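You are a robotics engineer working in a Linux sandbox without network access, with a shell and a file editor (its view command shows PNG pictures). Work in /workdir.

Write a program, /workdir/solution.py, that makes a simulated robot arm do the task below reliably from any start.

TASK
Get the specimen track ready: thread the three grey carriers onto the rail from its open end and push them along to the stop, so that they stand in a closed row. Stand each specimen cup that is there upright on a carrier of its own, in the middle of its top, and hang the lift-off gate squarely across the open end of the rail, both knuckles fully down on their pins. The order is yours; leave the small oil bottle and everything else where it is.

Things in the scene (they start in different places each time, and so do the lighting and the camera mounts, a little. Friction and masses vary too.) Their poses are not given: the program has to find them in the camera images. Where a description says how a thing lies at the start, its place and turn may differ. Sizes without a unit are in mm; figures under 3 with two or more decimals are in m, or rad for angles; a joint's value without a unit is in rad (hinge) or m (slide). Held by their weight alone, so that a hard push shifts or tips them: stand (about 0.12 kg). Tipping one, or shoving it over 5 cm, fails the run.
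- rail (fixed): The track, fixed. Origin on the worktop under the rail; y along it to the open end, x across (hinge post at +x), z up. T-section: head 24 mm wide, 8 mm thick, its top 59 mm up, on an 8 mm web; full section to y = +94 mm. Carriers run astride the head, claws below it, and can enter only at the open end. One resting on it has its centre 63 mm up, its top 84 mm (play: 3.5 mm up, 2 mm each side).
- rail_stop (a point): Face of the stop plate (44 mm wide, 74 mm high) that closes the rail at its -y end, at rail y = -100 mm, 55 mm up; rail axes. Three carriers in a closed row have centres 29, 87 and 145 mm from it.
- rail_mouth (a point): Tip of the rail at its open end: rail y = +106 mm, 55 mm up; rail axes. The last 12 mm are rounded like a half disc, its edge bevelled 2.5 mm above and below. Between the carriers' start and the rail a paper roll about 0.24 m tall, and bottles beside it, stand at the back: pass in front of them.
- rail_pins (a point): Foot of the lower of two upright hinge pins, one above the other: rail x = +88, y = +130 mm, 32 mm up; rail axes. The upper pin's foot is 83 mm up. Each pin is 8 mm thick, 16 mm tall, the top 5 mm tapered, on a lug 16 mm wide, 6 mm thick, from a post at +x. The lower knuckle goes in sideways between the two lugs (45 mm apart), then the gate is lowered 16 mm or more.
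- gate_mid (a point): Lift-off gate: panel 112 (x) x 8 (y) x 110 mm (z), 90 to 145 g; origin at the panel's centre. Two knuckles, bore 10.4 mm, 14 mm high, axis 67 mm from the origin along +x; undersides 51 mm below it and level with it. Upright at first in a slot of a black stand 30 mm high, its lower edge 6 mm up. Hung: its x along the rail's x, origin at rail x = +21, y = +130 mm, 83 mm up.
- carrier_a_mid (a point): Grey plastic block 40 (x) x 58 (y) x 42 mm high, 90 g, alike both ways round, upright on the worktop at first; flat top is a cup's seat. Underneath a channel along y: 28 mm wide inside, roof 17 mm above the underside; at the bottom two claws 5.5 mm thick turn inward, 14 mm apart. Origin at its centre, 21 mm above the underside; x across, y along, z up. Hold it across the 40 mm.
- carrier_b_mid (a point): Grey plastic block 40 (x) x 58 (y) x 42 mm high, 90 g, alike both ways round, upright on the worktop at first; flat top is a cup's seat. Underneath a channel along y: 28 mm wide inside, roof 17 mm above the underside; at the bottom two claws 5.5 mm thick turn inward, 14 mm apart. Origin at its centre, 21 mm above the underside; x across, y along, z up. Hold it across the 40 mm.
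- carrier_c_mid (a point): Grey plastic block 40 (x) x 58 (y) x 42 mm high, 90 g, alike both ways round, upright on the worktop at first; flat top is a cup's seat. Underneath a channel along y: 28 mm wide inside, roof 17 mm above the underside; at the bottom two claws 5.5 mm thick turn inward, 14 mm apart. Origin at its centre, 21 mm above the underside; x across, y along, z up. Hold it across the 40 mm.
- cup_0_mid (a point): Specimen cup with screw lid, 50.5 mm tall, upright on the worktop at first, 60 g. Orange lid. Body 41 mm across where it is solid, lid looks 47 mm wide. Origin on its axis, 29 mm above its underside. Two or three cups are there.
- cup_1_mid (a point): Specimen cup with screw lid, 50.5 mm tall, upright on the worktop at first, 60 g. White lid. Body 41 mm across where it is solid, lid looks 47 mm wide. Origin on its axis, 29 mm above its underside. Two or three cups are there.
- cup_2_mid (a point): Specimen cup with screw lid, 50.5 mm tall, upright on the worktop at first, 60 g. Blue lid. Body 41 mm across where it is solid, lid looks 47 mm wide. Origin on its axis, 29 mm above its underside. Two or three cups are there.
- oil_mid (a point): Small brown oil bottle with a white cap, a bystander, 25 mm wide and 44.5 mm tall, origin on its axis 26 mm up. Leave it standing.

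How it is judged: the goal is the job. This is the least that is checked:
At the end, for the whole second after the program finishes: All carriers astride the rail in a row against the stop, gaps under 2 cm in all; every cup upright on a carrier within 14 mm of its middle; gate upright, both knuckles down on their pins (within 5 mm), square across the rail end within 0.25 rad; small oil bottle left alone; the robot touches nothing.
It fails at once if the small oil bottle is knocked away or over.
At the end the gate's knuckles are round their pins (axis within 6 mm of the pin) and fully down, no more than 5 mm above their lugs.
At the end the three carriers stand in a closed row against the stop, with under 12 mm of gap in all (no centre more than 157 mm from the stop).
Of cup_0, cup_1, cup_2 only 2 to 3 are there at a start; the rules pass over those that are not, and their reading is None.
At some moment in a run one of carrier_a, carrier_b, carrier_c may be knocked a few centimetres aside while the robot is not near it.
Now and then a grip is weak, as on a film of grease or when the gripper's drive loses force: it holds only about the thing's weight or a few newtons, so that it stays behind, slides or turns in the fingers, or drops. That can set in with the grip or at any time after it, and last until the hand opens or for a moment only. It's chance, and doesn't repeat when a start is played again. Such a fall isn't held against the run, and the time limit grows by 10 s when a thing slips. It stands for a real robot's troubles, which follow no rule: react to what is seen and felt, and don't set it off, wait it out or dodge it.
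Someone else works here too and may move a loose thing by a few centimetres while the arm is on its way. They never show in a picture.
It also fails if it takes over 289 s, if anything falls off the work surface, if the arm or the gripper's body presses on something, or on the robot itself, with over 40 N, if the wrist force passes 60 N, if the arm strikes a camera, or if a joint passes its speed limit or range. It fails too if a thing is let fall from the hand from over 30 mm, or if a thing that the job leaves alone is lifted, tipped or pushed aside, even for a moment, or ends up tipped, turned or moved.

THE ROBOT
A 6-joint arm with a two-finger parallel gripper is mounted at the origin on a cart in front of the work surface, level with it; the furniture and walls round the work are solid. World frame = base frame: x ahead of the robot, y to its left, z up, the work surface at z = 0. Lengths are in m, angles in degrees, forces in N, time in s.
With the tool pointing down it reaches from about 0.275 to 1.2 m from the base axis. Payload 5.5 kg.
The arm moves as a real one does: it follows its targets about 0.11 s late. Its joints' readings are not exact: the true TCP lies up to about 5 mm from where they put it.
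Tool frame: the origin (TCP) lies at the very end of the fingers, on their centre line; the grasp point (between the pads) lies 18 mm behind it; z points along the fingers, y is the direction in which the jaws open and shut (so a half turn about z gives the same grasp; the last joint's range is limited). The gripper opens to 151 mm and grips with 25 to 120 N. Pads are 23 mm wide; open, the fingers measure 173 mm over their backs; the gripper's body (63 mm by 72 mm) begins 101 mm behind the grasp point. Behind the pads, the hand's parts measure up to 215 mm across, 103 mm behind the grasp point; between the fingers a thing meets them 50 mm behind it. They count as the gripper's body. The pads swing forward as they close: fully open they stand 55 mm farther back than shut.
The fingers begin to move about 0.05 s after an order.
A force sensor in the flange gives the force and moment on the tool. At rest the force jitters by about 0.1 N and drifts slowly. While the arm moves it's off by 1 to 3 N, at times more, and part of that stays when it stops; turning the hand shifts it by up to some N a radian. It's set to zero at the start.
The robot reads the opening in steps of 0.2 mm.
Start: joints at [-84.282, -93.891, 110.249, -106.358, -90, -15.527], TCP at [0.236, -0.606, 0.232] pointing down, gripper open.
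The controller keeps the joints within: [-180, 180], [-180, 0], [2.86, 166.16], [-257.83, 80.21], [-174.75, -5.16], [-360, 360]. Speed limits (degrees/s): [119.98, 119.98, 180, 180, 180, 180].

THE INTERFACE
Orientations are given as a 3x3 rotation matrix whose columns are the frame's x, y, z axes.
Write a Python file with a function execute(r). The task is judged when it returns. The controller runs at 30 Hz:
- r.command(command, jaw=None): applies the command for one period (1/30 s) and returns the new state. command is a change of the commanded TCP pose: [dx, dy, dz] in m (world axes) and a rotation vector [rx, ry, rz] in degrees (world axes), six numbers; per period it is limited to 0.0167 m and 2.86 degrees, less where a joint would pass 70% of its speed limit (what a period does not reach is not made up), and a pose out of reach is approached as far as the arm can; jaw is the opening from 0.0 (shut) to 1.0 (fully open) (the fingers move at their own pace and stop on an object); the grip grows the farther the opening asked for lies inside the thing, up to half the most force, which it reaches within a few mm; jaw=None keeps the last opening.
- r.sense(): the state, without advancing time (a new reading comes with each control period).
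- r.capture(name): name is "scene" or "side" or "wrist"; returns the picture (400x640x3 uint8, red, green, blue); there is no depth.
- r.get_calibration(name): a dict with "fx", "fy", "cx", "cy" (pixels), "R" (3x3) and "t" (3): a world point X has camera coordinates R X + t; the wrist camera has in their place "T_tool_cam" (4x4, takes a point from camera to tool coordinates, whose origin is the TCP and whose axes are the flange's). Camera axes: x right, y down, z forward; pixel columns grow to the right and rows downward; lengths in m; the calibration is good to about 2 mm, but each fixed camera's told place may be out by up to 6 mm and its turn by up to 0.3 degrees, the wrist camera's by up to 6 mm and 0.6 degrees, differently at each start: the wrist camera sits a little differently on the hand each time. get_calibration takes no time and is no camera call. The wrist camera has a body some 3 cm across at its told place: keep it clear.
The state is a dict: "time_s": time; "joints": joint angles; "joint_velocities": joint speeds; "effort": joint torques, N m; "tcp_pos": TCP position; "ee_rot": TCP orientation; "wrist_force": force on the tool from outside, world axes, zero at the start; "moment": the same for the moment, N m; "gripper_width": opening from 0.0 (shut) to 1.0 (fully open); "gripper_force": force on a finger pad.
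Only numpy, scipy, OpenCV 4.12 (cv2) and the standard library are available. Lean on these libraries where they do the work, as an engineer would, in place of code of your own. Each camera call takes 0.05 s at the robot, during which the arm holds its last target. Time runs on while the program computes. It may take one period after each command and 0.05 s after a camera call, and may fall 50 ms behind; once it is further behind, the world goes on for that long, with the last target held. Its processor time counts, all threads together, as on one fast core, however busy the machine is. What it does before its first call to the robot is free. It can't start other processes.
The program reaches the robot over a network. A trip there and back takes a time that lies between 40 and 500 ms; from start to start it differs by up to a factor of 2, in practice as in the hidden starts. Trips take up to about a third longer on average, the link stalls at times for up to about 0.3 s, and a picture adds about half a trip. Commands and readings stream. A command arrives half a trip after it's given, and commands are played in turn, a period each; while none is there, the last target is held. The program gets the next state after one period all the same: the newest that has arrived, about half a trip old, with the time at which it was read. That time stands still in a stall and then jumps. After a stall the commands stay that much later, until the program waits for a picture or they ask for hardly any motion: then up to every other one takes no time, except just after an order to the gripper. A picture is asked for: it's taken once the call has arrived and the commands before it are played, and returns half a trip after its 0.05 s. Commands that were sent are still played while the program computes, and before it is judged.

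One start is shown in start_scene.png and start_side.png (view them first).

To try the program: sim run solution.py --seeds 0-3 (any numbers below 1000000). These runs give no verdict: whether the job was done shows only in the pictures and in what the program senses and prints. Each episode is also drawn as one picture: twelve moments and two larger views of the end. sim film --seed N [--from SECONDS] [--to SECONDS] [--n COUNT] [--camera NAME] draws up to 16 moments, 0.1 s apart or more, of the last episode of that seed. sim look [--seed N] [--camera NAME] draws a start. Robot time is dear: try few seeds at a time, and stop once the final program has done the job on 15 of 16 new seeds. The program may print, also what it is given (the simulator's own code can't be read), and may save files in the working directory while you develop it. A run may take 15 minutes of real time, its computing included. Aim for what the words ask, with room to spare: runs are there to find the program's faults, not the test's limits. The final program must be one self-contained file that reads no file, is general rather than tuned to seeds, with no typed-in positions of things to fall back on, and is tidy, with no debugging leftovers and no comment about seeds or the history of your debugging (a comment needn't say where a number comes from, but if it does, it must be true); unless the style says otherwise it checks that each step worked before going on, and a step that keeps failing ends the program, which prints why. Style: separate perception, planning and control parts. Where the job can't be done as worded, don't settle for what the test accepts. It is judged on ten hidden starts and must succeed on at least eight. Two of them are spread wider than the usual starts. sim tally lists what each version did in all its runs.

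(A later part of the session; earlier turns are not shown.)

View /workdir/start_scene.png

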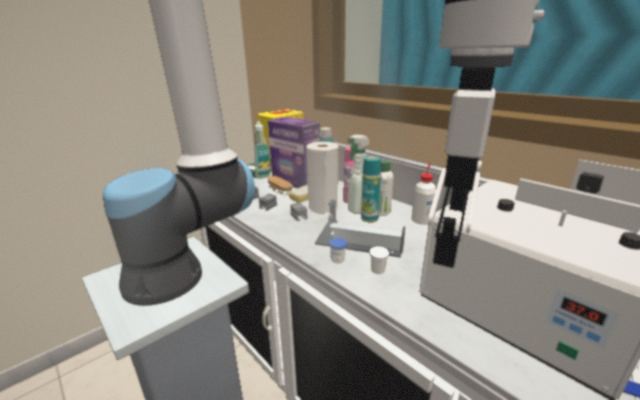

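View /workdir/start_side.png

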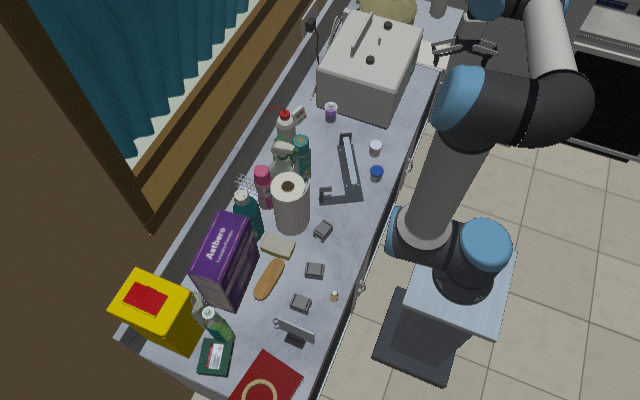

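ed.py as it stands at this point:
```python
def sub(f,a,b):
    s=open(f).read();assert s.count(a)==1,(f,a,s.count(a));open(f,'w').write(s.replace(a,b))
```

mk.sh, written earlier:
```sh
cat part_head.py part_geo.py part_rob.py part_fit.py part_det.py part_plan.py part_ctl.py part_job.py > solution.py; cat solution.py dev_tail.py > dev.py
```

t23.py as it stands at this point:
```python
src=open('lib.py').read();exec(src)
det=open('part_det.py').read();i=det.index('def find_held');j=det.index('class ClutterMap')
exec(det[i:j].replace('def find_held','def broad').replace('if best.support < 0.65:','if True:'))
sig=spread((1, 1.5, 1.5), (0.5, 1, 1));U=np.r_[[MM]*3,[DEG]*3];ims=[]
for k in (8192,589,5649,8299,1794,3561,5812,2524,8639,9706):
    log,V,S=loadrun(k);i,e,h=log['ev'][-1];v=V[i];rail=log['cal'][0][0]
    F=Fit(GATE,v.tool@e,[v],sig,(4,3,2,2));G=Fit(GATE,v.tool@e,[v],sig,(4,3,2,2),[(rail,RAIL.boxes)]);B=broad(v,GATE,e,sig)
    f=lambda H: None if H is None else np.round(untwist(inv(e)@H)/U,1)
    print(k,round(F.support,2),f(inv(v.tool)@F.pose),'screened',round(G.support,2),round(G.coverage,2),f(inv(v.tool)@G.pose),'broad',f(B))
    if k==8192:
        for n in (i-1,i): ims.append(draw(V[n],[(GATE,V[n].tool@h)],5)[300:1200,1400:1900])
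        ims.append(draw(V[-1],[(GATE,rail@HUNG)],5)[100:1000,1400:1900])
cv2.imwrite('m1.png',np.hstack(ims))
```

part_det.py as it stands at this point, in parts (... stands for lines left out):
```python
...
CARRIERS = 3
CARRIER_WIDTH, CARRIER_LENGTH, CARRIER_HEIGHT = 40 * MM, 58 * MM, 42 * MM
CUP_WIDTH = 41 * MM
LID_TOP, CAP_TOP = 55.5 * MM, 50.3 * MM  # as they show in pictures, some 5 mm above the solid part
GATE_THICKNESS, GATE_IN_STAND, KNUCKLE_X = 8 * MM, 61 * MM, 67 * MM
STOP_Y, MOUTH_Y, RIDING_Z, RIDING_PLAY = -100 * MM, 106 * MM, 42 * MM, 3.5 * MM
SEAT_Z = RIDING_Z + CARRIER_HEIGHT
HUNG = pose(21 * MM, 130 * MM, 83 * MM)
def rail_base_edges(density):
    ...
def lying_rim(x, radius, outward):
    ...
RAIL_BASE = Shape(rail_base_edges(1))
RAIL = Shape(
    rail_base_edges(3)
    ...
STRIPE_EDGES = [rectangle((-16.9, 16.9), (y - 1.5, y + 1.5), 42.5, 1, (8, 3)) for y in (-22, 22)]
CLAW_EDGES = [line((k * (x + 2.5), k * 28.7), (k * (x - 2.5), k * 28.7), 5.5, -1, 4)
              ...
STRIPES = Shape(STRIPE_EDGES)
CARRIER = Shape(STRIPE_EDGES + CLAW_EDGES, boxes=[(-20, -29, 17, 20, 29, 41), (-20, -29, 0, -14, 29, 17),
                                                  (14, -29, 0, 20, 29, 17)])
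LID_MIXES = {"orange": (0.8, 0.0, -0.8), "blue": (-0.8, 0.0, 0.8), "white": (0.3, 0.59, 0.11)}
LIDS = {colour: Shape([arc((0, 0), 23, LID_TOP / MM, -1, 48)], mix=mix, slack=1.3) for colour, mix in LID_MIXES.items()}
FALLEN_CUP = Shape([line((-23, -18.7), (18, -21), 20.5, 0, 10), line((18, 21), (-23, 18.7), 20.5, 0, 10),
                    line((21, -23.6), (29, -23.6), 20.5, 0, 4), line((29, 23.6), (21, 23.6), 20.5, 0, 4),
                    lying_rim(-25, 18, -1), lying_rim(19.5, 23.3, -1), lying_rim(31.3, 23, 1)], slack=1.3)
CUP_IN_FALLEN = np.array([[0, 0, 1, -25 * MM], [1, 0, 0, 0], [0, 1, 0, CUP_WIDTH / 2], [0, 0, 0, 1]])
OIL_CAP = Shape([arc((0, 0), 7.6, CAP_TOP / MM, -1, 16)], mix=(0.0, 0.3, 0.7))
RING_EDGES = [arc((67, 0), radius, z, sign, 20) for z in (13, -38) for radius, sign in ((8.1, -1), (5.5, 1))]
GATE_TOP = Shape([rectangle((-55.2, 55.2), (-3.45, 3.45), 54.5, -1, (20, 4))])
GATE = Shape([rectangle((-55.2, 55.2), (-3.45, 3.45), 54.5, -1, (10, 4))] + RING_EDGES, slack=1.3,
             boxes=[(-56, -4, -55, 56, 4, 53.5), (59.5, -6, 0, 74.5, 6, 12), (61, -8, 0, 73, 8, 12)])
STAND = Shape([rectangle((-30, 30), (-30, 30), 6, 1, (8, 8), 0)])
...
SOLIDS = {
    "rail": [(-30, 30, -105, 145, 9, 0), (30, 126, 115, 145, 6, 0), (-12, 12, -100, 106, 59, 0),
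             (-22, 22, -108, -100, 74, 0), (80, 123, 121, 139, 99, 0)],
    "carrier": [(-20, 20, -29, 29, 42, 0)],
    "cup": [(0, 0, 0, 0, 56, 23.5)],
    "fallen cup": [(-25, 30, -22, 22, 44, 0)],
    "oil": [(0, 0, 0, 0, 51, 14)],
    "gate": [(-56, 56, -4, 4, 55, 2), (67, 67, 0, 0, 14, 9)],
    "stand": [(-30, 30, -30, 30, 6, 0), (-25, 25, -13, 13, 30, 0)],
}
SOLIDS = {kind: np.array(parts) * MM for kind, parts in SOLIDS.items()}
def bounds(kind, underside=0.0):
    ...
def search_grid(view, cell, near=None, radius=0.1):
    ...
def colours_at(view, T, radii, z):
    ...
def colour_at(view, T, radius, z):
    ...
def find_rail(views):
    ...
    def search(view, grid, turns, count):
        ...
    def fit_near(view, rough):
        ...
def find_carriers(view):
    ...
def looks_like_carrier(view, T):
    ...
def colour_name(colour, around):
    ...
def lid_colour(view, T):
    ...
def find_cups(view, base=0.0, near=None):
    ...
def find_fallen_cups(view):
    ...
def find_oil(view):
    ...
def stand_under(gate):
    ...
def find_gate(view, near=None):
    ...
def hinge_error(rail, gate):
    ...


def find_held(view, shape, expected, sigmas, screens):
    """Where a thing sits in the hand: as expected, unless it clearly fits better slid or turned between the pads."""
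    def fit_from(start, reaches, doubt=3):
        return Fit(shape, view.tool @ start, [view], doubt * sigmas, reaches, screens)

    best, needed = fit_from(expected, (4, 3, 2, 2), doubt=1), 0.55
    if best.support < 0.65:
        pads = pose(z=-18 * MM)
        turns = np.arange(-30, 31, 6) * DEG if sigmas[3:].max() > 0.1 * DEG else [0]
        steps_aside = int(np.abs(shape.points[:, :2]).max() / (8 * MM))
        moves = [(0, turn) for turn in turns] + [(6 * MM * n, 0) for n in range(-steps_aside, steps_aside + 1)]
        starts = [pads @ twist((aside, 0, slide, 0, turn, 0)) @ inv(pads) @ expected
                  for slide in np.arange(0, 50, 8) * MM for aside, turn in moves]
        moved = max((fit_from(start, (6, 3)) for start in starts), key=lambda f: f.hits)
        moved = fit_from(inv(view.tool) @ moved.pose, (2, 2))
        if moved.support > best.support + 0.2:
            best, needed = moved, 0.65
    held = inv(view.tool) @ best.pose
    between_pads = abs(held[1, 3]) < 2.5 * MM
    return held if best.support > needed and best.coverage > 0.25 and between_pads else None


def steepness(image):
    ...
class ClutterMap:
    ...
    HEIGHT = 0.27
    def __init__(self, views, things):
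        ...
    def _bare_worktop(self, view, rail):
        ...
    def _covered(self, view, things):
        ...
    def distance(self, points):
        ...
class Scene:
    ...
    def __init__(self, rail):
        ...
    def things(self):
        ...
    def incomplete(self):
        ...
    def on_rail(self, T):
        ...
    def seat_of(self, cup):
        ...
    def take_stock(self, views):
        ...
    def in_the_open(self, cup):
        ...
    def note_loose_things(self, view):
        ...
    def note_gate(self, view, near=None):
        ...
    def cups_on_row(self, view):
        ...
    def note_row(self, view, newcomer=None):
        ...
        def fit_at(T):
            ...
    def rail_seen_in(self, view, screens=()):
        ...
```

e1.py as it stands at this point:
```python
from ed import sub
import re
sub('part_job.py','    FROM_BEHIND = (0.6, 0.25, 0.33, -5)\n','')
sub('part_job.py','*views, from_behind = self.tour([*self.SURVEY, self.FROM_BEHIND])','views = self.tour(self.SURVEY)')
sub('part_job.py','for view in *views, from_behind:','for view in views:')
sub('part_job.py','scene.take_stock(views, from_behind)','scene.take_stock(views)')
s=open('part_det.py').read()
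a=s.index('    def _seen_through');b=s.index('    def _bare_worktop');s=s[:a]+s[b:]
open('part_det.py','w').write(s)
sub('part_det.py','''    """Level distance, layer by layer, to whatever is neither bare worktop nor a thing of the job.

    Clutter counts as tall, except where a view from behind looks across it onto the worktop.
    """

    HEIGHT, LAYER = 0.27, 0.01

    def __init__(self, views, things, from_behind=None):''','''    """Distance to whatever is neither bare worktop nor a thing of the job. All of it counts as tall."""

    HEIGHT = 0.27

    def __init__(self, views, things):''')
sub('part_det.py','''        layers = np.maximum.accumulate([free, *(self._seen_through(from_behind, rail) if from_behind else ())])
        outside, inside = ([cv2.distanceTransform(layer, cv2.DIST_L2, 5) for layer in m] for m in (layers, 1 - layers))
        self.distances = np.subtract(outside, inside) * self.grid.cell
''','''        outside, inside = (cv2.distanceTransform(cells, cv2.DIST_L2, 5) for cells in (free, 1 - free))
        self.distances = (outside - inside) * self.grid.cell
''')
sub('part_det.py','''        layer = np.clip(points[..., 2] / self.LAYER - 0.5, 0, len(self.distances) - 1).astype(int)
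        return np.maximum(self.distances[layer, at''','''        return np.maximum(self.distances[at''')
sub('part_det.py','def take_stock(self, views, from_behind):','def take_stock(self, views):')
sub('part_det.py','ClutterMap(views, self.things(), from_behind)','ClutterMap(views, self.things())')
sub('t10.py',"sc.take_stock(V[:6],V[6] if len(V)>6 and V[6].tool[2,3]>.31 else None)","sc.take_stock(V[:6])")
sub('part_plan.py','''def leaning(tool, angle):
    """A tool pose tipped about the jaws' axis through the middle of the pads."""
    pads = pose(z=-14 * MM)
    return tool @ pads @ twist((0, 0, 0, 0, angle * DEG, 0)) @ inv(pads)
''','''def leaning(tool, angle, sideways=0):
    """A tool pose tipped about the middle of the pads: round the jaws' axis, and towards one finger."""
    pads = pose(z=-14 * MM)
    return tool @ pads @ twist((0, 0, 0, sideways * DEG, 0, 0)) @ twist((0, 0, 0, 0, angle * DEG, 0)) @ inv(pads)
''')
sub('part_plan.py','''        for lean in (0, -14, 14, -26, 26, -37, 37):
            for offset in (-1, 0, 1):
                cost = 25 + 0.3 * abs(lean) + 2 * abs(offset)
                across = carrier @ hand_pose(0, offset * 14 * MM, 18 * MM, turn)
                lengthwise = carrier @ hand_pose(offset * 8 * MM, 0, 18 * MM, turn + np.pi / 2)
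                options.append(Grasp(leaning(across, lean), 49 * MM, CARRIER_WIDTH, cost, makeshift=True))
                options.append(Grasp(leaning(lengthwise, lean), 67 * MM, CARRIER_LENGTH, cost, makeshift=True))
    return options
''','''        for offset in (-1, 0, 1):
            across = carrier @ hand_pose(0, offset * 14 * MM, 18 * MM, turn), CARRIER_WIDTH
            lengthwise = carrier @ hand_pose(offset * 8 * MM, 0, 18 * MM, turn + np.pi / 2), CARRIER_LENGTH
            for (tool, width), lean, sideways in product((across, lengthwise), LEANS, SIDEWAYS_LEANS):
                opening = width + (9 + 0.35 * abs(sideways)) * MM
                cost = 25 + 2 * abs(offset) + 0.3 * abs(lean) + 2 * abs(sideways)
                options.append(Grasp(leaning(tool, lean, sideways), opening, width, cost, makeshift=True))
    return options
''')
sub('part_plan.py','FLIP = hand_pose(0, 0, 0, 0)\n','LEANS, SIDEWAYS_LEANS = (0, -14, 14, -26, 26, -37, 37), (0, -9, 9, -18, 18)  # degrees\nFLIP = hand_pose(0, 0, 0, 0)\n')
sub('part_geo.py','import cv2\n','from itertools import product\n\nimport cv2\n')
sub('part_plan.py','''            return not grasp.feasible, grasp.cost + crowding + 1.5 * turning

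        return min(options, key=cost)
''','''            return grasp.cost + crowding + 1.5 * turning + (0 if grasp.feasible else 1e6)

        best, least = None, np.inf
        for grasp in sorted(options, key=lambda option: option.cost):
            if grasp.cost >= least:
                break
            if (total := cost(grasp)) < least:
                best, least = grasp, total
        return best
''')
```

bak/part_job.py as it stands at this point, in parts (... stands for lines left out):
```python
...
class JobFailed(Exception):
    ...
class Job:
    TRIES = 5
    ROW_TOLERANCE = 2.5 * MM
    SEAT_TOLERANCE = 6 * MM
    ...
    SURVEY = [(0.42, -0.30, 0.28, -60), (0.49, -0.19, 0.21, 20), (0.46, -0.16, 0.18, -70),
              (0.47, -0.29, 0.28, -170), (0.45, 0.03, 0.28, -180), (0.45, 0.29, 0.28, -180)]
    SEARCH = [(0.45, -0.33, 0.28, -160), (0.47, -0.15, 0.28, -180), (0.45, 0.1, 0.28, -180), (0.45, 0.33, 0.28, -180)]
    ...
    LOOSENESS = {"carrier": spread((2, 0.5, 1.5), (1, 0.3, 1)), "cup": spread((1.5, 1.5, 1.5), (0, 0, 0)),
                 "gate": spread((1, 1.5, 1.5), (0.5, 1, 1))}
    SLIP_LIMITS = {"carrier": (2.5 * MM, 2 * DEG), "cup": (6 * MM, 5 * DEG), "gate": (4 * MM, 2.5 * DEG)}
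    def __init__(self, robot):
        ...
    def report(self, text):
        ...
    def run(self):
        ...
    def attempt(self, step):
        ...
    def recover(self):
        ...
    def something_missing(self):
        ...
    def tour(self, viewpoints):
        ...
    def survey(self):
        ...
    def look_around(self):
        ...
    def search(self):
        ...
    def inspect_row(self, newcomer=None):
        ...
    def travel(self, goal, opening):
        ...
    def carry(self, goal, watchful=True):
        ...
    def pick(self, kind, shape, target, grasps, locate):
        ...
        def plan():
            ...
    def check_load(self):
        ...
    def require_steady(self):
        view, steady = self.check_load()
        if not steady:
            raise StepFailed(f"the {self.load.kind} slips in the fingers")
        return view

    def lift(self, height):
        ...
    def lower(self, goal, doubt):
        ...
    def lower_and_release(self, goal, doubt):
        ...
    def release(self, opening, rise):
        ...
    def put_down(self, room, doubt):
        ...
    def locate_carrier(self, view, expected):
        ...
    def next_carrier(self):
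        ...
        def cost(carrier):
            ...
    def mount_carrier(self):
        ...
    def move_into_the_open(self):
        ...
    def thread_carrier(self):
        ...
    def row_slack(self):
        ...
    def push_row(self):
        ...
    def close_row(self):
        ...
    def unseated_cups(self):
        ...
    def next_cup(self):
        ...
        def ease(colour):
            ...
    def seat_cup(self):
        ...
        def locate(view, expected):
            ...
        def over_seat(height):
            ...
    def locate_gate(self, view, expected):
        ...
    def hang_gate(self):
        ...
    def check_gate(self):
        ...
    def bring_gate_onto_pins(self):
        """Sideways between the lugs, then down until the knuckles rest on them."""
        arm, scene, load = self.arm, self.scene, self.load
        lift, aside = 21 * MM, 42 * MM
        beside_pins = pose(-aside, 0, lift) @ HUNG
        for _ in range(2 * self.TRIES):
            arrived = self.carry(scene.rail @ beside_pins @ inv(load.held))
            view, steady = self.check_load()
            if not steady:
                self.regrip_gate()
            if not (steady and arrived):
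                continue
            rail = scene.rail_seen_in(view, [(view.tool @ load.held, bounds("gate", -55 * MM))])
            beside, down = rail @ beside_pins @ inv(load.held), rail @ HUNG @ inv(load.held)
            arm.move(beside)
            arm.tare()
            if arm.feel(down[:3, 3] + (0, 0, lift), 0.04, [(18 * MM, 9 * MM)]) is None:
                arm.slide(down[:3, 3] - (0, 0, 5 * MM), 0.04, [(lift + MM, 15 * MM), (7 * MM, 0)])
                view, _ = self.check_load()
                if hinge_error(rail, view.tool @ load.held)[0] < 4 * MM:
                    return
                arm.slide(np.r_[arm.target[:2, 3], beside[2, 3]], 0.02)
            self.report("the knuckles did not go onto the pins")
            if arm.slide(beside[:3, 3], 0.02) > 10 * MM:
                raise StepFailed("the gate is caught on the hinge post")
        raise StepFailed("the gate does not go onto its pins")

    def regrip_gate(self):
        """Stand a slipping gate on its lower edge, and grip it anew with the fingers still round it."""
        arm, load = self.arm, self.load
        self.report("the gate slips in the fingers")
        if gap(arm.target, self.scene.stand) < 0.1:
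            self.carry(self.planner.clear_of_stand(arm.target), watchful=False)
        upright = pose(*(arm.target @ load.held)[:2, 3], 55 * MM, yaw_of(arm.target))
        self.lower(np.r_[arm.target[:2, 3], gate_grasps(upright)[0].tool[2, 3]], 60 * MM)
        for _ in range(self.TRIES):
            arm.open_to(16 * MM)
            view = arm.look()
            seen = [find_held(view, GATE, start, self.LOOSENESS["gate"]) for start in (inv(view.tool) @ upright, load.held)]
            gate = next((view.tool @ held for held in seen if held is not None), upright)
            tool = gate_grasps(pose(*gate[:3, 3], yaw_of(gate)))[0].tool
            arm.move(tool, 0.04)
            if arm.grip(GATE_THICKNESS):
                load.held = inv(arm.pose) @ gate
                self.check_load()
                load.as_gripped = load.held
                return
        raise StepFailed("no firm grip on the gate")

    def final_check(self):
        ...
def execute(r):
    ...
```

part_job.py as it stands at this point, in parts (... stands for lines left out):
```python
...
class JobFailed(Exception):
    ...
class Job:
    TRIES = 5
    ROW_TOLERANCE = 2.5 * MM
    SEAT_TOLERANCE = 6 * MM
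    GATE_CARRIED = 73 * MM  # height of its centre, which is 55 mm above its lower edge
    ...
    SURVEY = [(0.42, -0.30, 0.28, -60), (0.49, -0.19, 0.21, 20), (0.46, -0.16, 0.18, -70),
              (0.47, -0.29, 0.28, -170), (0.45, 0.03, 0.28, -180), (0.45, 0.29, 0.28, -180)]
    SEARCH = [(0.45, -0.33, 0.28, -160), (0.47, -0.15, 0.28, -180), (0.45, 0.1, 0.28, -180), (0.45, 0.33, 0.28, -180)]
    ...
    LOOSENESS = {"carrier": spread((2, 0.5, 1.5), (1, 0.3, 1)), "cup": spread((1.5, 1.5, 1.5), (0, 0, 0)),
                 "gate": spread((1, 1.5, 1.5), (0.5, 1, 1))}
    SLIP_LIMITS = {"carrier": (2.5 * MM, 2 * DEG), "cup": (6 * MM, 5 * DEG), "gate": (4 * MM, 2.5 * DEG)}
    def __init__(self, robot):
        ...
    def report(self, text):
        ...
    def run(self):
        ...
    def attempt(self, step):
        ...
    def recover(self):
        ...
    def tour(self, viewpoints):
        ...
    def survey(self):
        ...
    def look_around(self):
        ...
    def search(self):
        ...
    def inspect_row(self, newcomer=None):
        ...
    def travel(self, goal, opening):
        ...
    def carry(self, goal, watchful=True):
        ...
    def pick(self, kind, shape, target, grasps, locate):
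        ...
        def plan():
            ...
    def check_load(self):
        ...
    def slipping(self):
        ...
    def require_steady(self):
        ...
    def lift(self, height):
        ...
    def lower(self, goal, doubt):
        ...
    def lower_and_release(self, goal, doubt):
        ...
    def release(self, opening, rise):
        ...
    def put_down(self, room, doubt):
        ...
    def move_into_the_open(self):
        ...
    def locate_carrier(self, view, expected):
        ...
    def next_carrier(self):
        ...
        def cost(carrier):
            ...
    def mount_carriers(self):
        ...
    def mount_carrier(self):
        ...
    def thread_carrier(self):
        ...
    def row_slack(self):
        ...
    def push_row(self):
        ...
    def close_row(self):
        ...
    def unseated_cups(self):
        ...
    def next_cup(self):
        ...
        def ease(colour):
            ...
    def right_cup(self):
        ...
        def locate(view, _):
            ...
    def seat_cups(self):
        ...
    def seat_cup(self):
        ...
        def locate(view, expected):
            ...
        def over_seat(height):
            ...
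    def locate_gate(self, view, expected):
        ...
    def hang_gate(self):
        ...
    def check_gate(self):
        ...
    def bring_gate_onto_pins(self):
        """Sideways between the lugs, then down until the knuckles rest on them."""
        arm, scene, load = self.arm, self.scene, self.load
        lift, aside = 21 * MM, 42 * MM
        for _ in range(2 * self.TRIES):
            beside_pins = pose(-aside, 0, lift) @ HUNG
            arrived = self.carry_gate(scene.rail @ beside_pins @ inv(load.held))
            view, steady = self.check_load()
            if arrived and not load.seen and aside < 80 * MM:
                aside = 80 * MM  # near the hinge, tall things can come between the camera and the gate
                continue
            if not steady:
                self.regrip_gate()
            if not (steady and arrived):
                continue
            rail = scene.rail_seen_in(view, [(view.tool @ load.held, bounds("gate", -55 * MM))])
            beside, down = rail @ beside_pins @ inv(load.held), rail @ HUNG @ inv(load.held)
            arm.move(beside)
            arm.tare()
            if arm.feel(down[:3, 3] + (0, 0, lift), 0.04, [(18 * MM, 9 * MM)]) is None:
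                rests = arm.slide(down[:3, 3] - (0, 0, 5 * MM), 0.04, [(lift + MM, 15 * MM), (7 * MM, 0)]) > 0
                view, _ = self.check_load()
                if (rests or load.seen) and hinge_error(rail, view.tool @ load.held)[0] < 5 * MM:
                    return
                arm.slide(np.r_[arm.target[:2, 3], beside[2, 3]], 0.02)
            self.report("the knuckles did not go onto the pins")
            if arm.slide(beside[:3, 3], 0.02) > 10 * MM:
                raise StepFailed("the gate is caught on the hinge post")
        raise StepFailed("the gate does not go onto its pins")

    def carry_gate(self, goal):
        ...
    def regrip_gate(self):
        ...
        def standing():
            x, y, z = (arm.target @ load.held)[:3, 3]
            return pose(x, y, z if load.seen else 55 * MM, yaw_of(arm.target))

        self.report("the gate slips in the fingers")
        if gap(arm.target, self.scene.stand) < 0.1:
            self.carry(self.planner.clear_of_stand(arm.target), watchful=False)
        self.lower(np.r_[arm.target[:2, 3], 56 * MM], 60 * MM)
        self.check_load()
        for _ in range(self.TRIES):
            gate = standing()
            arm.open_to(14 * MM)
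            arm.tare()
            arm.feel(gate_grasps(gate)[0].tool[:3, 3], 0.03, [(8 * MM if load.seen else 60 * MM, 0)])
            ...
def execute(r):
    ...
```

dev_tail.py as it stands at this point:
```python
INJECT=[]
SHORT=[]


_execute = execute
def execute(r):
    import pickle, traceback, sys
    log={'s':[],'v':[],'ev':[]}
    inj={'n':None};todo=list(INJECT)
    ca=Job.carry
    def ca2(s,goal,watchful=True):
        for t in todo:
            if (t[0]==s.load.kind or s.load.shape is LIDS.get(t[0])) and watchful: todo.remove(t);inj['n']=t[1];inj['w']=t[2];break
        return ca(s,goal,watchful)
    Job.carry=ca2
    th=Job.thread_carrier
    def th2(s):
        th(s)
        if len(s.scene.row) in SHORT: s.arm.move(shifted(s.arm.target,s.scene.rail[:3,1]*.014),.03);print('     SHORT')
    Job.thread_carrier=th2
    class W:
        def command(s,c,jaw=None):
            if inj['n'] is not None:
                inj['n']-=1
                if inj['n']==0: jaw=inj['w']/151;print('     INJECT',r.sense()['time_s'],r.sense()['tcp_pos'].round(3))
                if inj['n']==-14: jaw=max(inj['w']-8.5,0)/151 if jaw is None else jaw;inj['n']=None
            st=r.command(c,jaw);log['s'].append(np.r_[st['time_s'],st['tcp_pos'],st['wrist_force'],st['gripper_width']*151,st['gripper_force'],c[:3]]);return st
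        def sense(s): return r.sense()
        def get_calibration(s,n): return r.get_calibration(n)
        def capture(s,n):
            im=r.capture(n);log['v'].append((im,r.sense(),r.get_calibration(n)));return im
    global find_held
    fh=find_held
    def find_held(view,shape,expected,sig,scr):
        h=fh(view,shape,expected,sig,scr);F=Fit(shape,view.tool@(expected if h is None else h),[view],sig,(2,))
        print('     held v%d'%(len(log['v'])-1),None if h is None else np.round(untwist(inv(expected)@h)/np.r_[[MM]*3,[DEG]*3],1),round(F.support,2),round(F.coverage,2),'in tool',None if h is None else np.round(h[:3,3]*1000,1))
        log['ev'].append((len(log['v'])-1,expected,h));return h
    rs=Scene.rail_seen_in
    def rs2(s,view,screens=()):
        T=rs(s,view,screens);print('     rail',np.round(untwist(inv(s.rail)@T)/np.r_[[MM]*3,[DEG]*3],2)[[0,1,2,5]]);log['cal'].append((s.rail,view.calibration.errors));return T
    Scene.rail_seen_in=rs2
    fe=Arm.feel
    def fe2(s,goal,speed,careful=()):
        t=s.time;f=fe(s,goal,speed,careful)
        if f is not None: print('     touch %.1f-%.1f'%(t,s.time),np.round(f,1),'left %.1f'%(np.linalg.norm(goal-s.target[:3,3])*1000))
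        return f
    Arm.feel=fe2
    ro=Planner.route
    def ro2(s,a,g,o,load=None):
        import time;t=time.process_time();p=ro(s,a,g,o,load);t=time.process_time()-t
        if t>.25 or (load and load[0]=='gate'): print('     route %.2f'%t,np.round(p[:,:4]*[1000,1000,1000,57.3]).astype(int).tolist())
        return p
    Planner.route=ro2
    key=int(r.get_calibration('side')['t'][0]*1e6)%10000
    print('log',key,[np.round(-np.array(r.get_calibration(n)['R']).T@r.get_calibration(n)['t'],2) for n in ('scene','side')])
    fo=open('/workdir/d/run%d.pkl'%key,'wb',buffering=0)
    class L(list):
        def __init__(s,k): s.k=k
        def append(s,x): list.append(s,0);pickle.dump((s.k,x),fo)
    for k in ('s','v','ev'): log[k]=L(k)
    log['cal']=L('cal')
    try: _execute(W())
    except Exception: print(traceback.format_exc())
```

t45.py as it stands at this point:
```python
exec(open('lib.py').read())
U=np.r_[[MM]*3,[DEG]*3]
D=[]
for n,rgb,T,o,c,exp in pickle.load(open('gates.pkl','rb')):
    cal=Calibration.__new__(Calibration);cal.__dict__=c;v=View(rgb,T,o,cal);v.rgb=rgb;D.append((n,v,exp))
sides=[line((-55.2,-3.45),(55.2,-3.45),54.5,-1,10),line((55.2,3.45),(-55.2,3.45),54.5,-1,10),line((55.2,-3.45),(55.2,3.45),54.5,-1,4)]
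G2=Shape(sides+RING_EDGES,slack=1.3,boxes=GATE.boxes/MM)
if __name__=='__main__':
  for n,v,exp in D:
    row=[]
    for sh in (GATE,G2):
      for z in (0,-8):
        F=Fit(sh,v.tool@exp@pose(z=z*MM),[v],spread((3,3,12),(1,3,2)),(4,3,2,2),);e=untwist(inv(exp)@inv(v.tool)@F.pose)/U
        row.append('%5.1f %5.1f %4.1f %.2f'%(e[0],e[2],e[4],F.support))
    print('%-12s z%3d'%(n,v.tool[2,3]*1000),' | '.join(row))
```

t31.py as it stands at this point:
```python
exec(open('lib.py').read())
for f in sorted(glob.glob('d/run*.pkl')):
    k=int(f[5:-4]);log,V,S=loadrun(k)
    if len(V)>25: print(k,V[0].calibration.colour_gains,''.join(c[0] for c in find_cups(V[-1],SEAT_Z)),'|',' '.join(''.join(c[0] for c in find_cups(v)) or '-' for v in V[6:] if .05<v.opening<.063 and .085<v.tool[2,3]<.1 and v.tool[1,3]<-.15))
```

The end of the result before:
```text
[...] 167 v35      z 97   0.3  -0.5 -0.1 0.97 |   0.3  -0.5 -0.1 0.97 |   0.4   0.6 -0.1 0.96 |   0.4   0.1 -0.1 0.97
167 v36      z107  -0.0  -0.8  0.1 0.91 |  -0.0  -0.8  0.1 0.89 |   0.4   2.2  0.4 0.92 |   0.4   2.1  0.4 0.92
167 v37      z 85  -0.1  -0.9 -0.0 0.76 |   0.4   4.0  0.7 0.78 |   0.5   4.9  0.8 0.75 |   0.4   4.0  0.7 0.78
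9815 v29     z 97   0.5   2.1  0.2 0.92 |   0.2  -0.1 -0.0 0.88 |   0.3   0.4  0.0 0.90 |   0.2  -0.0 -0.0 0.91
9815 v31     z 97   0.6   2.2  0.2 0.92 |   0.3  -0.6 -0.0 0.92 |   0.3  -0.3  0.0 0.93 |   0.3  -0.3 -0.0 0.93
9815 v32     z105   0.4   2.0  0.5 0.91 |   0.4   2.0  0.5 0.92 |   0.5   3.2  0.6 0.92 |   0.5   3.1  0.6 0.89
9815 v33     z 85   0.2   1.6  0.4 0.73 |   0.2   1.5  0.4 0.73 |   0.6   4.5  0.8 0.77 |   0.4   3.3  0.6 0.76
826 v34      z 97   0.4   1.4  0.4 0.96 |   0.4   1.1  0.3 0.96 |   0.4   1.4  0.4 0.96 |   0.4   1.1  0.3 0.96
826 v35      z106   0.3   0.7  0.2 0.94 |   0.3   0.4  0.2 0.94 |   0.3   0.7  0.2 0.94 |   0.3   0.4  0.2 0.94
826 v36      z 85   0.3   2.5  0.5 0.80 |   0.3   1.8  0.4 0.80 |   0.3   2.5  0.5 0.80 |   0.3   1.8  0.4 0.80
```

```bash
cd /workdir && cat > e2.py <<'E'
from ed import sub
sub('part_det.py','''    best, needed = fit_from(expected, (4, 3, 2, 2), doubt=1), 0.55
    if best.support < 0.65:
''','''    best, needed = fit_from(expected, (4, 3, 2, 2), doubt=1), 0.55
    slid = fit_from(pose(z=9 * MM) @ expected, (4, 3, 2, 2), doubt=5)  # away from the camera, which hardly shows
    if slid.support > max(best.support + 0.03, 0.75) and best.pose[2, 3] - slid.pose[2, 3] > 3 * MM:
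        best = slid
    if best.support < 0.65:
''')
sub('part_job.py','lift, aside = 21 * MM, 42 * MM','lift, aside = 25 * MM, 38 * MM  # between the lugs there is room for a lift of 16 to 31 mm')
sub('part_job.py','''            if not steady:
                self.regrip_gate()
''','''            if not steady:
                self.report(self.slipping())
                self.regrip_gate()
''')
sub('part_job.py','0.04, [(18 * MM, 9 * MM)]) is None:','0.04, [(20 * MM, 0)]) is None:')
sub('part_job.py','0.04, [(lift + MM, 15 * MM), (7 * MM, 0)]) > 0','0.04, [(np.inf, 0)]) > 0')
sub('part_job.py','''                raise StepFailed("the gate is caught on the hinge post")
''','''                raise StepFailed("the gate is caught on the hinge post")
            self.regrip_gate()
''')
sub('part_job.py','''        """Stand a slipping gate on its lower edge, and grip it anew with the fingers still round it."""
        arm, load = self.arm, self.load
''','''        """Stand the gate on its lower edge, and grip it anew with the fingers still round it."""
        arm, scene, load = self.arm, self.scene, self.load
''')
sub('part_job.py','''            return pose(x, y, z if load.seen else 55 * MM, yaw_of(arm.target))

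        self.report("the gate slips in the fingers")
        if gap(arm.target, self.scene.stand) < 0.1:''','''            on_a_base = clearance([(x, y, 0)], [("rail", scene.rail), ("stand", scene.stand)]) < 0
            level = GATE_IN_STAND if on_a_base else 55 * MM
            return pose(x, y, z if load.seen and z > level + 12 * MM else level, yaw_of(arm.target))

        if gap(arm.target, scene.stand) < 0.1:''')
sub('part_job.py','[(8 * MM if load.seen else 60 * MM, 0)])','[(np.inf, 0)])')
sub('dev_tail.py','SHORT=[]\n','SHORT=[]\nSLID=[]\nBLIND=[]\n')
sub('dev_tail.py','''    th=Job.thread_carrier
''','''    bg=Job.bring_gate_onto_pins
    def bg2(s):
        if SLID: s.load.held=s.load.as_gripped=s.load.as_gripped@pose(z=SLID[0]*MM);print('     SLID')
        bg(s)
    Job.bring_gate_onto_pins=bg2
    rg=Job.regrip_gate
    def rg2(s): BLIND.clear();rg(s)
    Job.regrip_gate=rg2
    th=Job.thread_carrier
''')
sub('dev_tail.py',"        log['ev'].append","        if BLIND and shape is GATE: h=expected\n        log['ev'].append")
E
python3 e2.py && sh mk.sh && cat > t46.py <<'E'
exec(open('t45.py').read().split("if __name__")[0])
sig=spread((1, 1.5, 1.5), (0.5, 1, 1))
for dz in (0,5,7,10,14):
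  row=[]
  for n,v,exp in D:
    e0=exp@pose(z=dz*MM);h=find_held(v,GATE,e0,sig,[])
    row.append(np.nan if h is None else (untwist(inv(exp)@h)/U)[2])
  print(dz,np.round(row,1))
E
python3 t46.py
```

```text
0 [-10.1  -8.5   0.    0.5  -0.6  -1.4   1.4   0.2   0.5   0.5   1.1   1.    0.4   0.4   0.5   0.3   2.6   2.6   2.1   2.1   1.4   0.7   1.4   0.2   0.6   0.2   0.4   0.4
   0.1  -0.8   0.1 -30.6 -30.7   0.2   0.6  -0.2  -0.3  -0.7   2.2   2.1   2.1   0.3   0.4   0.4  -0.5  -0.7  -0.9   2.    2.1   1.9   1.4   0.5   0.2   0.4]
5 [ -6.4  -8.6   3.3   4.2   3.9  -1.4   4.5   3.4   4.2   4.7   3.    3.8   0.4   3.6   4.    4.5  -0.9   4.3   4.8   2.3   1.6   4.    4.5   3.4   4.1   4.5   3.5   4.1
   4.9   3.4   3.4 -30.6 -30.8   3.5   4.3  -0.2   5.3   5.1  -0.7   4.    4.7   3.5   4.    4.7   3.4   4.2   4.7   3.3   3.2   4.2   4.6   3.4   4.    4.6]
7 [ -6.4  -2.3   4.7   5.8   4.   -1.4   6.3   4.6   5.8   6.2   1.1   5.3   0.4   4.8   5.8   6.2  -0.9   6.    6.5   5.    3.8   5.7   1.4   4.8   6.1   6.1   4.8   5.8
   5.    4.6   4.7 -30.6 -30.8   4.9   5.9  -0.2   5.4   5.2  -0.7   5.7   6.4   4.8   5.7   6.5  -0.5  -0.8   6.3   4.5   4.4   5.8   6.2   4.5   0.6   6.2]
10 [ -6.4   7.2   6.8   8.9   6.8   8.5   8.5   6.8   8.8   8.4   1.1   1.    0.4   6.9   9.1   8.7   2.7   2.7   8.8   2.2   1.5   1.    8.5   1.1   8.5   8.4   6.9   9.2
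   5.9   6.5   7.  -30.6 -30.7   7.    2.4  -0.2  -0.4   8.7   7.1   2.2   8.9   1.3   1.5   9.   -0.5  -0.8   8.6   6.6   2.2   2.    8.6   6.5   0.9   2.4]
14 [ -6.4  -2.3   0.8  11.7   3.9  11.3  11.5   1.   11.7  11.3   1.1   1.   11.3   1.8   2.2  11.8   2.7   2.7  12.3   2.2  -1.1   1.1  11.6  11.2   2.5  11.    1.7  12.1
   4.9   1.6   1.  -26.7 -30.7  10.   12.2   5.5   5.3   5.1   2.3   2.2  12.1   1.4   2.1  12.2  -0.5  11.6  11.6   2.1   2.2  12.    5.3   1.7   1.2   3.5]
```

```bash
cd /workdir && cat > t46.py <<'E'
exec(open('t45.py').read().split("if __name__")[0])
sig=spread((1, 1.5, 1.5), (0.5, 1, 1))
D=[d for d in D if d[1].tool[2,3]>.095]
def rms(F,v):
    m=Matches(v,GATE,F.pose,2);r=m.residuals(F.pose)[0];return (np.log1p((r/.5)**2).sum()+(m.visible.sum()-len(r))*np.log1p(16))/m.visible.sum()
for dz in (0,5,7,10,14):
  rows=[]
  for n,v,exp in D:
    e0=exp@pose(z=dz*MM);f=lambda s,d:Fit(GATE,v.tool@s,[v],sig*d,(4,3,2,2))
    a=f(e0,1);b=f(pose(z=9*MM)@e0,np.array([3,2,8,2,2,2]))
    rows.append([(untwist(inv(e0)@inv(v.tool)@F.pose)/U)[2] for F in (a,b)]+[b.support-a.support,rms(a,v)-rms(b,v)])
  print(dz);print(np.array(rows).T)
E
python3 t46.py
```

```text
0
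[[ -1.14  -1.11   0.02   0.53  -0.62   2.95   0.17   0.47   1.06   0.96   0.37   0.46   2.6    2.56   2.14   1.43   0.74   0.19   0.56   0.4    0.36   0.1   -0.81
    0.11   0.64  -0.23  -0.34   2.2    2.07   0.33   0.43  -0.45  -0.73   1.97   2.09   1.87   0.46   0.15]
 [-10.11  -8.49   0.02   1.66  -0.64   3.08   0.36   1.73   1.11   0.99   0.97   1.43  -0.93   2.66  -0.52  -0.69   0.75   0.56   1.9    1.05   1.3    0.25  -0.84
    0.04   2.13  -0.25  -0.4   -0.69   2.17  -2.37   1.33  -0.46  -0.77  -0.09  -0.64   1.95   1.02   0.59]
 [  0.08   0.1    0.    -0.01   0.     0.01   0.    -0.01   0.     0.     0.     0.03   0.04   0.    -0.    -0.04   0.     0.01  -0.     0.    -0.     0.     0.01
    0.    -0.01  -0.01  -0.01   0.02   0.    -0.01  -0.01   0.     0.01  -0.04   0.     0.    -0.01   0.01]
 [  0.09   0.24   0.     0.02  -0.    -0.     0.01  -0.01   0.    -0.01  -0.     0.     0.08  -0.    -0.07  -0.12  -0.01   0.03   0.01   0.     0.01  -0.     0.
    0.     0.01   0.01   0.02   0.05  -0.01  -0.02   0.01  -0.01  -0.    -0.06  -0.05   0.     0.01  -0.01]]
5
[[ -2.48  -2.09  -1.68  -0.82  -1.1   -1.85  -1.61  -0.81  -1.99  -1.24  -1.43  -0.99  -2.2   -0.73  -2.69  -3.37  -0.98  -1.55  -0.87  -1.47  -0.94  -0.08  -1.59
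   -1.64  -0.69   0.5    0.29  -2.59  -0.95  -1.54  -0.99  -1.64  -0.77  -1.7   -1.75  -0.76  -1.65  -0.99]
 [-11.41 -13.54  -4.88  -3.24  -5.65  -6.4   -4.54  -3.18  -3.89  -4.    -6.8   -6.92  -5.93  -5.97  -5.5   -3.49  -4.03  -6.18  -6.25  -3.7   -3.38  -4.69  -5.85
   -4.6   -2.47  -5.24  -5.37  -5.68  -5.89  -7.36  -7.53  -5.47  -5.76  -2.92  -5.62  -3.04  -8.52  -8.64]
 [  0.12   0.18  -0.03   0.02  -0.     0.06   0.     0.01   0.05   0.05  -0.05  -0.07   0.05  -0.04  -0.     0.     0.03  -0.03  -0.03   0.    -0.01   0.01   0.
   -0.03   0.02   0.11   0.     0.06   0.     0.    -0.01   0.03  -0.01   0.     0.     0.02  -0.01  -0.04]
 [  0.25   0.5   -0.03   0.01   0.    -0.06   0.01   0.     0.22   0.17  -0.02   0.05   0.05   0.07  -0.07   0.01   0.01   0.    -0.01   0.01   0.01  -0.06   0.02
    0.     0.01   0.17  -0.03   0.03   0.06  -0.03   0.     0.04   0.01   0.04  -0.01   0.    -0.14  -0.05]]
7
[[ -2.9   -2.51  -2.3   -1.17  -3.01  -1.33  -2.37  -1.23  -2.47  -1.68  -2.17  -1.22  -2.43  -1.04  -2.04  -3.15  -1.3   -2.2   -0.94  -2.16  -1.22  -2.01  -2.4
   -2.31  -1.1   -1.44  -1.64  -1.95  -1.32  -2.24  -1.26  -2.46  -1.    -2.46  -2.55  -1.19  -2.46  -1.49]
 [-13.41  -9.3   -6.73  -5.15  -7.64  -8.38  -6.6   -5.1   -5.89  -6.01  -8.8   -8.91  -7.93  -7.95  -7.5   -5.5   -6.    -8.17  -8.25  -5.65  -4.97  -6.6   -7.84
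   -6.54  -4.51  -7.23  -7.39  -7.68  -7.88  -9.36  -9.54  -7.46  -7.77  -4.93  -7.62  -5.07  -5.82  -6.27]
 [  0.09   0.23  -0.04   0.    -0.02   0.03   0.    -0.     0.06   0.03  -0.03  -0.01   0.04  -0.02   0.02   0.05   0.03  -0.03   0.03   0.    -0.     0.01   0.
   -0.03   0.     0.11   0.     0.06  -0.02   0.     0.     0.04   0.04   0.02  -0.01   0.03   0.     0.02]
 [  0.3    0.74   0.02   0.04   0.02   0.09   0.04   0.05   0.34   0.17   0.03   0.09   0.16   0.05   0.01   0.23   0.1    0.04   0.07   0.07   0.04  -0.06   0.05
    0.05   0.07   0.17  -0.01   0.25   0.11   0.03   0.03   0.07   0.09   0.08   0.02   0.07   0.05   0.05]]
10
[[ -3.21  -2.82  -3.22  -1.1   -3.24  -1.49  -3.19  -1.19  -3.5   -2.42  -3.08  -0.9   -3.24  -0.9   -3.11  -3.88  -1.96  -2.92  -1.52  -3.12  -0.82  -4.06  -3.46
   -3.04  -0.75  -4.34  -1.08  -2.91  -0.81  -3.09  -1.01  -3.39  -1.13  -3.42  -3.38  -0.83  -3.51  -1.54]
 [-16.39 -11.22  -9.62  -7.84  -6.15  -6.93  -9.44  -7.89  -8.89  -9.01  -8.7   -8.23  -7.3   -7.33  -7.78  -8.5   -8.97  -9.18  -7.97  -8.56  -7.87  -5.11  -8.46
   -9.49  -7.51 -10.24 -10.36  -7.7   -7.82  -8.71  -8.59 -10.46 -10.78  -7.92  -7.8   -8.04  -8.7   -9.13]
 [  0.19  -0.02  -0.03   0.     0.02  -0.04   0.02  -0.     0.06   0.11  -0.03   0.01   0.05   0.06   0.03   0.04   0.07   0.02   0.02   0.    -0.     0.06   0.01
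   -0.03   0.03   0.11   0.1    0.02   0.11   0.04   0.04   0.07   0.04   0.02   0.1    0.02   0.     0.09]
 [  0.45   0.19   0.14   0.05   0.2    0.12   0.15   0.08   0.35   0.25   0.16   0.09   0.23   0.15   0.16   0.29   0.1    0.17   0.05   0.14   0.09   0.14   0.14
    0.15   0.1    0.18   0.19   0.28   0.12   0.15   0.1    0.18   0.11   0.22   0.22   0.18   0.14   0.13]]
14
[[ -2.37  -2.5   -2.54  -2.25  -3.45  -2.73  -2.61  -2.33  -2.83  -2.5   -1.73  -2.1   -2.97  -2.25  -3.63  -0.68  -2.36  -2.84  -2.8   -3.38  -1.93  -1.44  -3.58
   -3.18  -1.83  -0.1   -0.12  -3.48  -1.89  -3.33  -2.18  -3.74  -2.42  -0.32  -0.58  -2.01  -3.38  -2.56]
 [-20.41 -21.43 -13.5  -11.73 -10.15 -10.94 -13.3  -11.74 -12.88 -12.99 -12.53 -12.13 -11.3  -11.33 -11.78 -15.21 -12.95 -12.92 -11.72 -12.49 -11.66  -9.11 -14.84
  -13.38 -11.49  -8.47  -8.68 -11.66 -11.81 -12.86 -12.46 -14.46 -11.6  -11.93 -11.81 -10.44 -12.62 -12.89]
 [  0.35   0.12   0.09   0.     0.04  -0.02   0.06   0.03   0.17   0.13   0.29   0.06   0.11   0.02   0.1    0.56   0.03   0.04   0.03   0.06  -0.     0.4    0.11
    0.07   0.02   0.55   0.49   0.08   0.09   0.1    0.07   0.07  -0.03   0.55   0.57   0.     0.06   0.11]
 [  0.72   0.41   0.47   0.15   0.41   0.29   0.41   0.15   0.69   0.35   0.7    0.13   0.45   0.16   0.42   1.45   0.16   0.41   0.17   0.41   0.14   0.83   0.45
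    0.45   0.15   1.47   1.07   0.43   0.1    0.35   0.15   0.32  -0.04   1.47   1.49   0.15   0.46   0.22]]
```

```bash
cd /workdir && cat > e3.py <<'E'
from ed import sub
sub('part_det.py','''    """Where a thing sits in the hand: as expected, unless it clearly fits better slid or turned between the pads."""
''','''    """Where a thing sits in the hand: as expected, unless it clearly fits better slid or turned between the pads.

    A short slide takes it straight away from the camera and hardly shows, so that is always looked for.
    """
''')
sub('part_det.py','''    slid = fit_from(pose(z=9 * MM) @ expected, (4, 3, 2, 2), doubt=5)  # away from the camera, which hardly shows
    if slid.support > max(best.support + 0.03, 0.75) and best.pose[2, 3] - slid.pose[2, 3] > 3 * MM:
        best = slid
''','''    slid = fit_from(pose(z=9 * MM) @ expected, (4, 3, 2, 2), doubt=np.array([3, 2, 8, 2, 2, 2]))
    if slid.support > max(best.support - 0.07, 0.7) and (view.tool @ expected)[2, 3] - slid.pose[2, 3] > 4.5 * MM:
        best = slid
''')
E
python3 e3.py && sh mk.sh && cat > t47.py <<'E'
exec(open('lib.py').read());U=np.r_[[MM]*3,[DEG]*3]
L={"carrier": spread((2, 0.5, 1.5), (1, 0.3, 1)), "cup": spread((1.5, 1.5, 1.5), (0, 0, 0)),"gate": spread((1, 1.5, 1.5), (0.5, 1, 1))}
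R={k:[] for k in L}
for f in sorted(glob.glob('d/run*.pkl'),key=os.path.getmtime)[-45:]:
    k=int(f[5:-4])
    try: log,V,S=loadrun(k)
    except Exception: continue
    for i,exp,h in log['ev']:
        if h is None: continue
        v=V[i]
        if v.opening<.012: kind,sh='gate',GATE
        elif abs(exp[2,3]-.0165)<.0015 or abs(exp[2,3]-.0245)<.0015: kind,sh='carrier',CARRIER
        else:
            kind='cup';c=lid_colour(v,v.tool@h)
            if c is None: continue
            sh=LIDS[c]
        row=[]
        for dz in (0,6,10):
            e0=exp@pose(z=dz*MM);g=find_held(v,sh,e0,L[kind],[]);row.append(np.nan if g is None else (untwist(inv(e0)@g)/U)[2])
        old=(untwist(inv(exp)@h)/U)[2];R[kind].append(row)
        if not abs(row[0]-old)<1.5: print(k,i,kind,round(old,1),np.round(row,1))
for k,r in R.items(): print(k,len(r));print(np.nanpercentile(np.array(r),(2,10,50,90,98),axis=0).T)
E
python3 t47.py
```

```text
5820 32 gate 0.9 [ 2.9 -7.4 -6.9]
589 43 gate -0.0 [ 2.6 -6.9 -7.3]
589 44 gate 0.8 [ 2.6 -7.  -7.3]
8299 33 gate 0.6 [ 2.1 -6.5 -7.8]
1794 32 gate -0.6 [ 1.4 -7.4 -8.5]
9706 21 cup -2.8 [ -1.1  -7.4 -11.2]
9706 22 cup -2.8 [ -1.   -7.2 -11.4]
9706 25 cup -1.9 [-0.1 -6.1 -9.9]
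9706 26 cup -1.7 [ 0.1 -5.7 -9.5]
carrier 159
[[ -2.68  -0.33  -0.06   0.24   0.44]
 [ -9.15  -6.44  -6.13  -5.75  -5.57]
 [-13.2  -10.43 -10.13  -9.74  -9.56]]
cup 110
[[ -3.3   -1.92  -0.28   0.56   0.96]
 [-10.17  -8.68  -6.29  -5.03  -4.52]
 [-14.14 -12.75 -10.26  -9.32  -8.96]]
gate 52
[[-30.    -0.69   0.41   2.1    2.6 ]
 [-36.13  -8.7   -6.7   -1.02  -0.61]
 [-39.99 -10.45  -8.48  -7.25  -5.95]]
```

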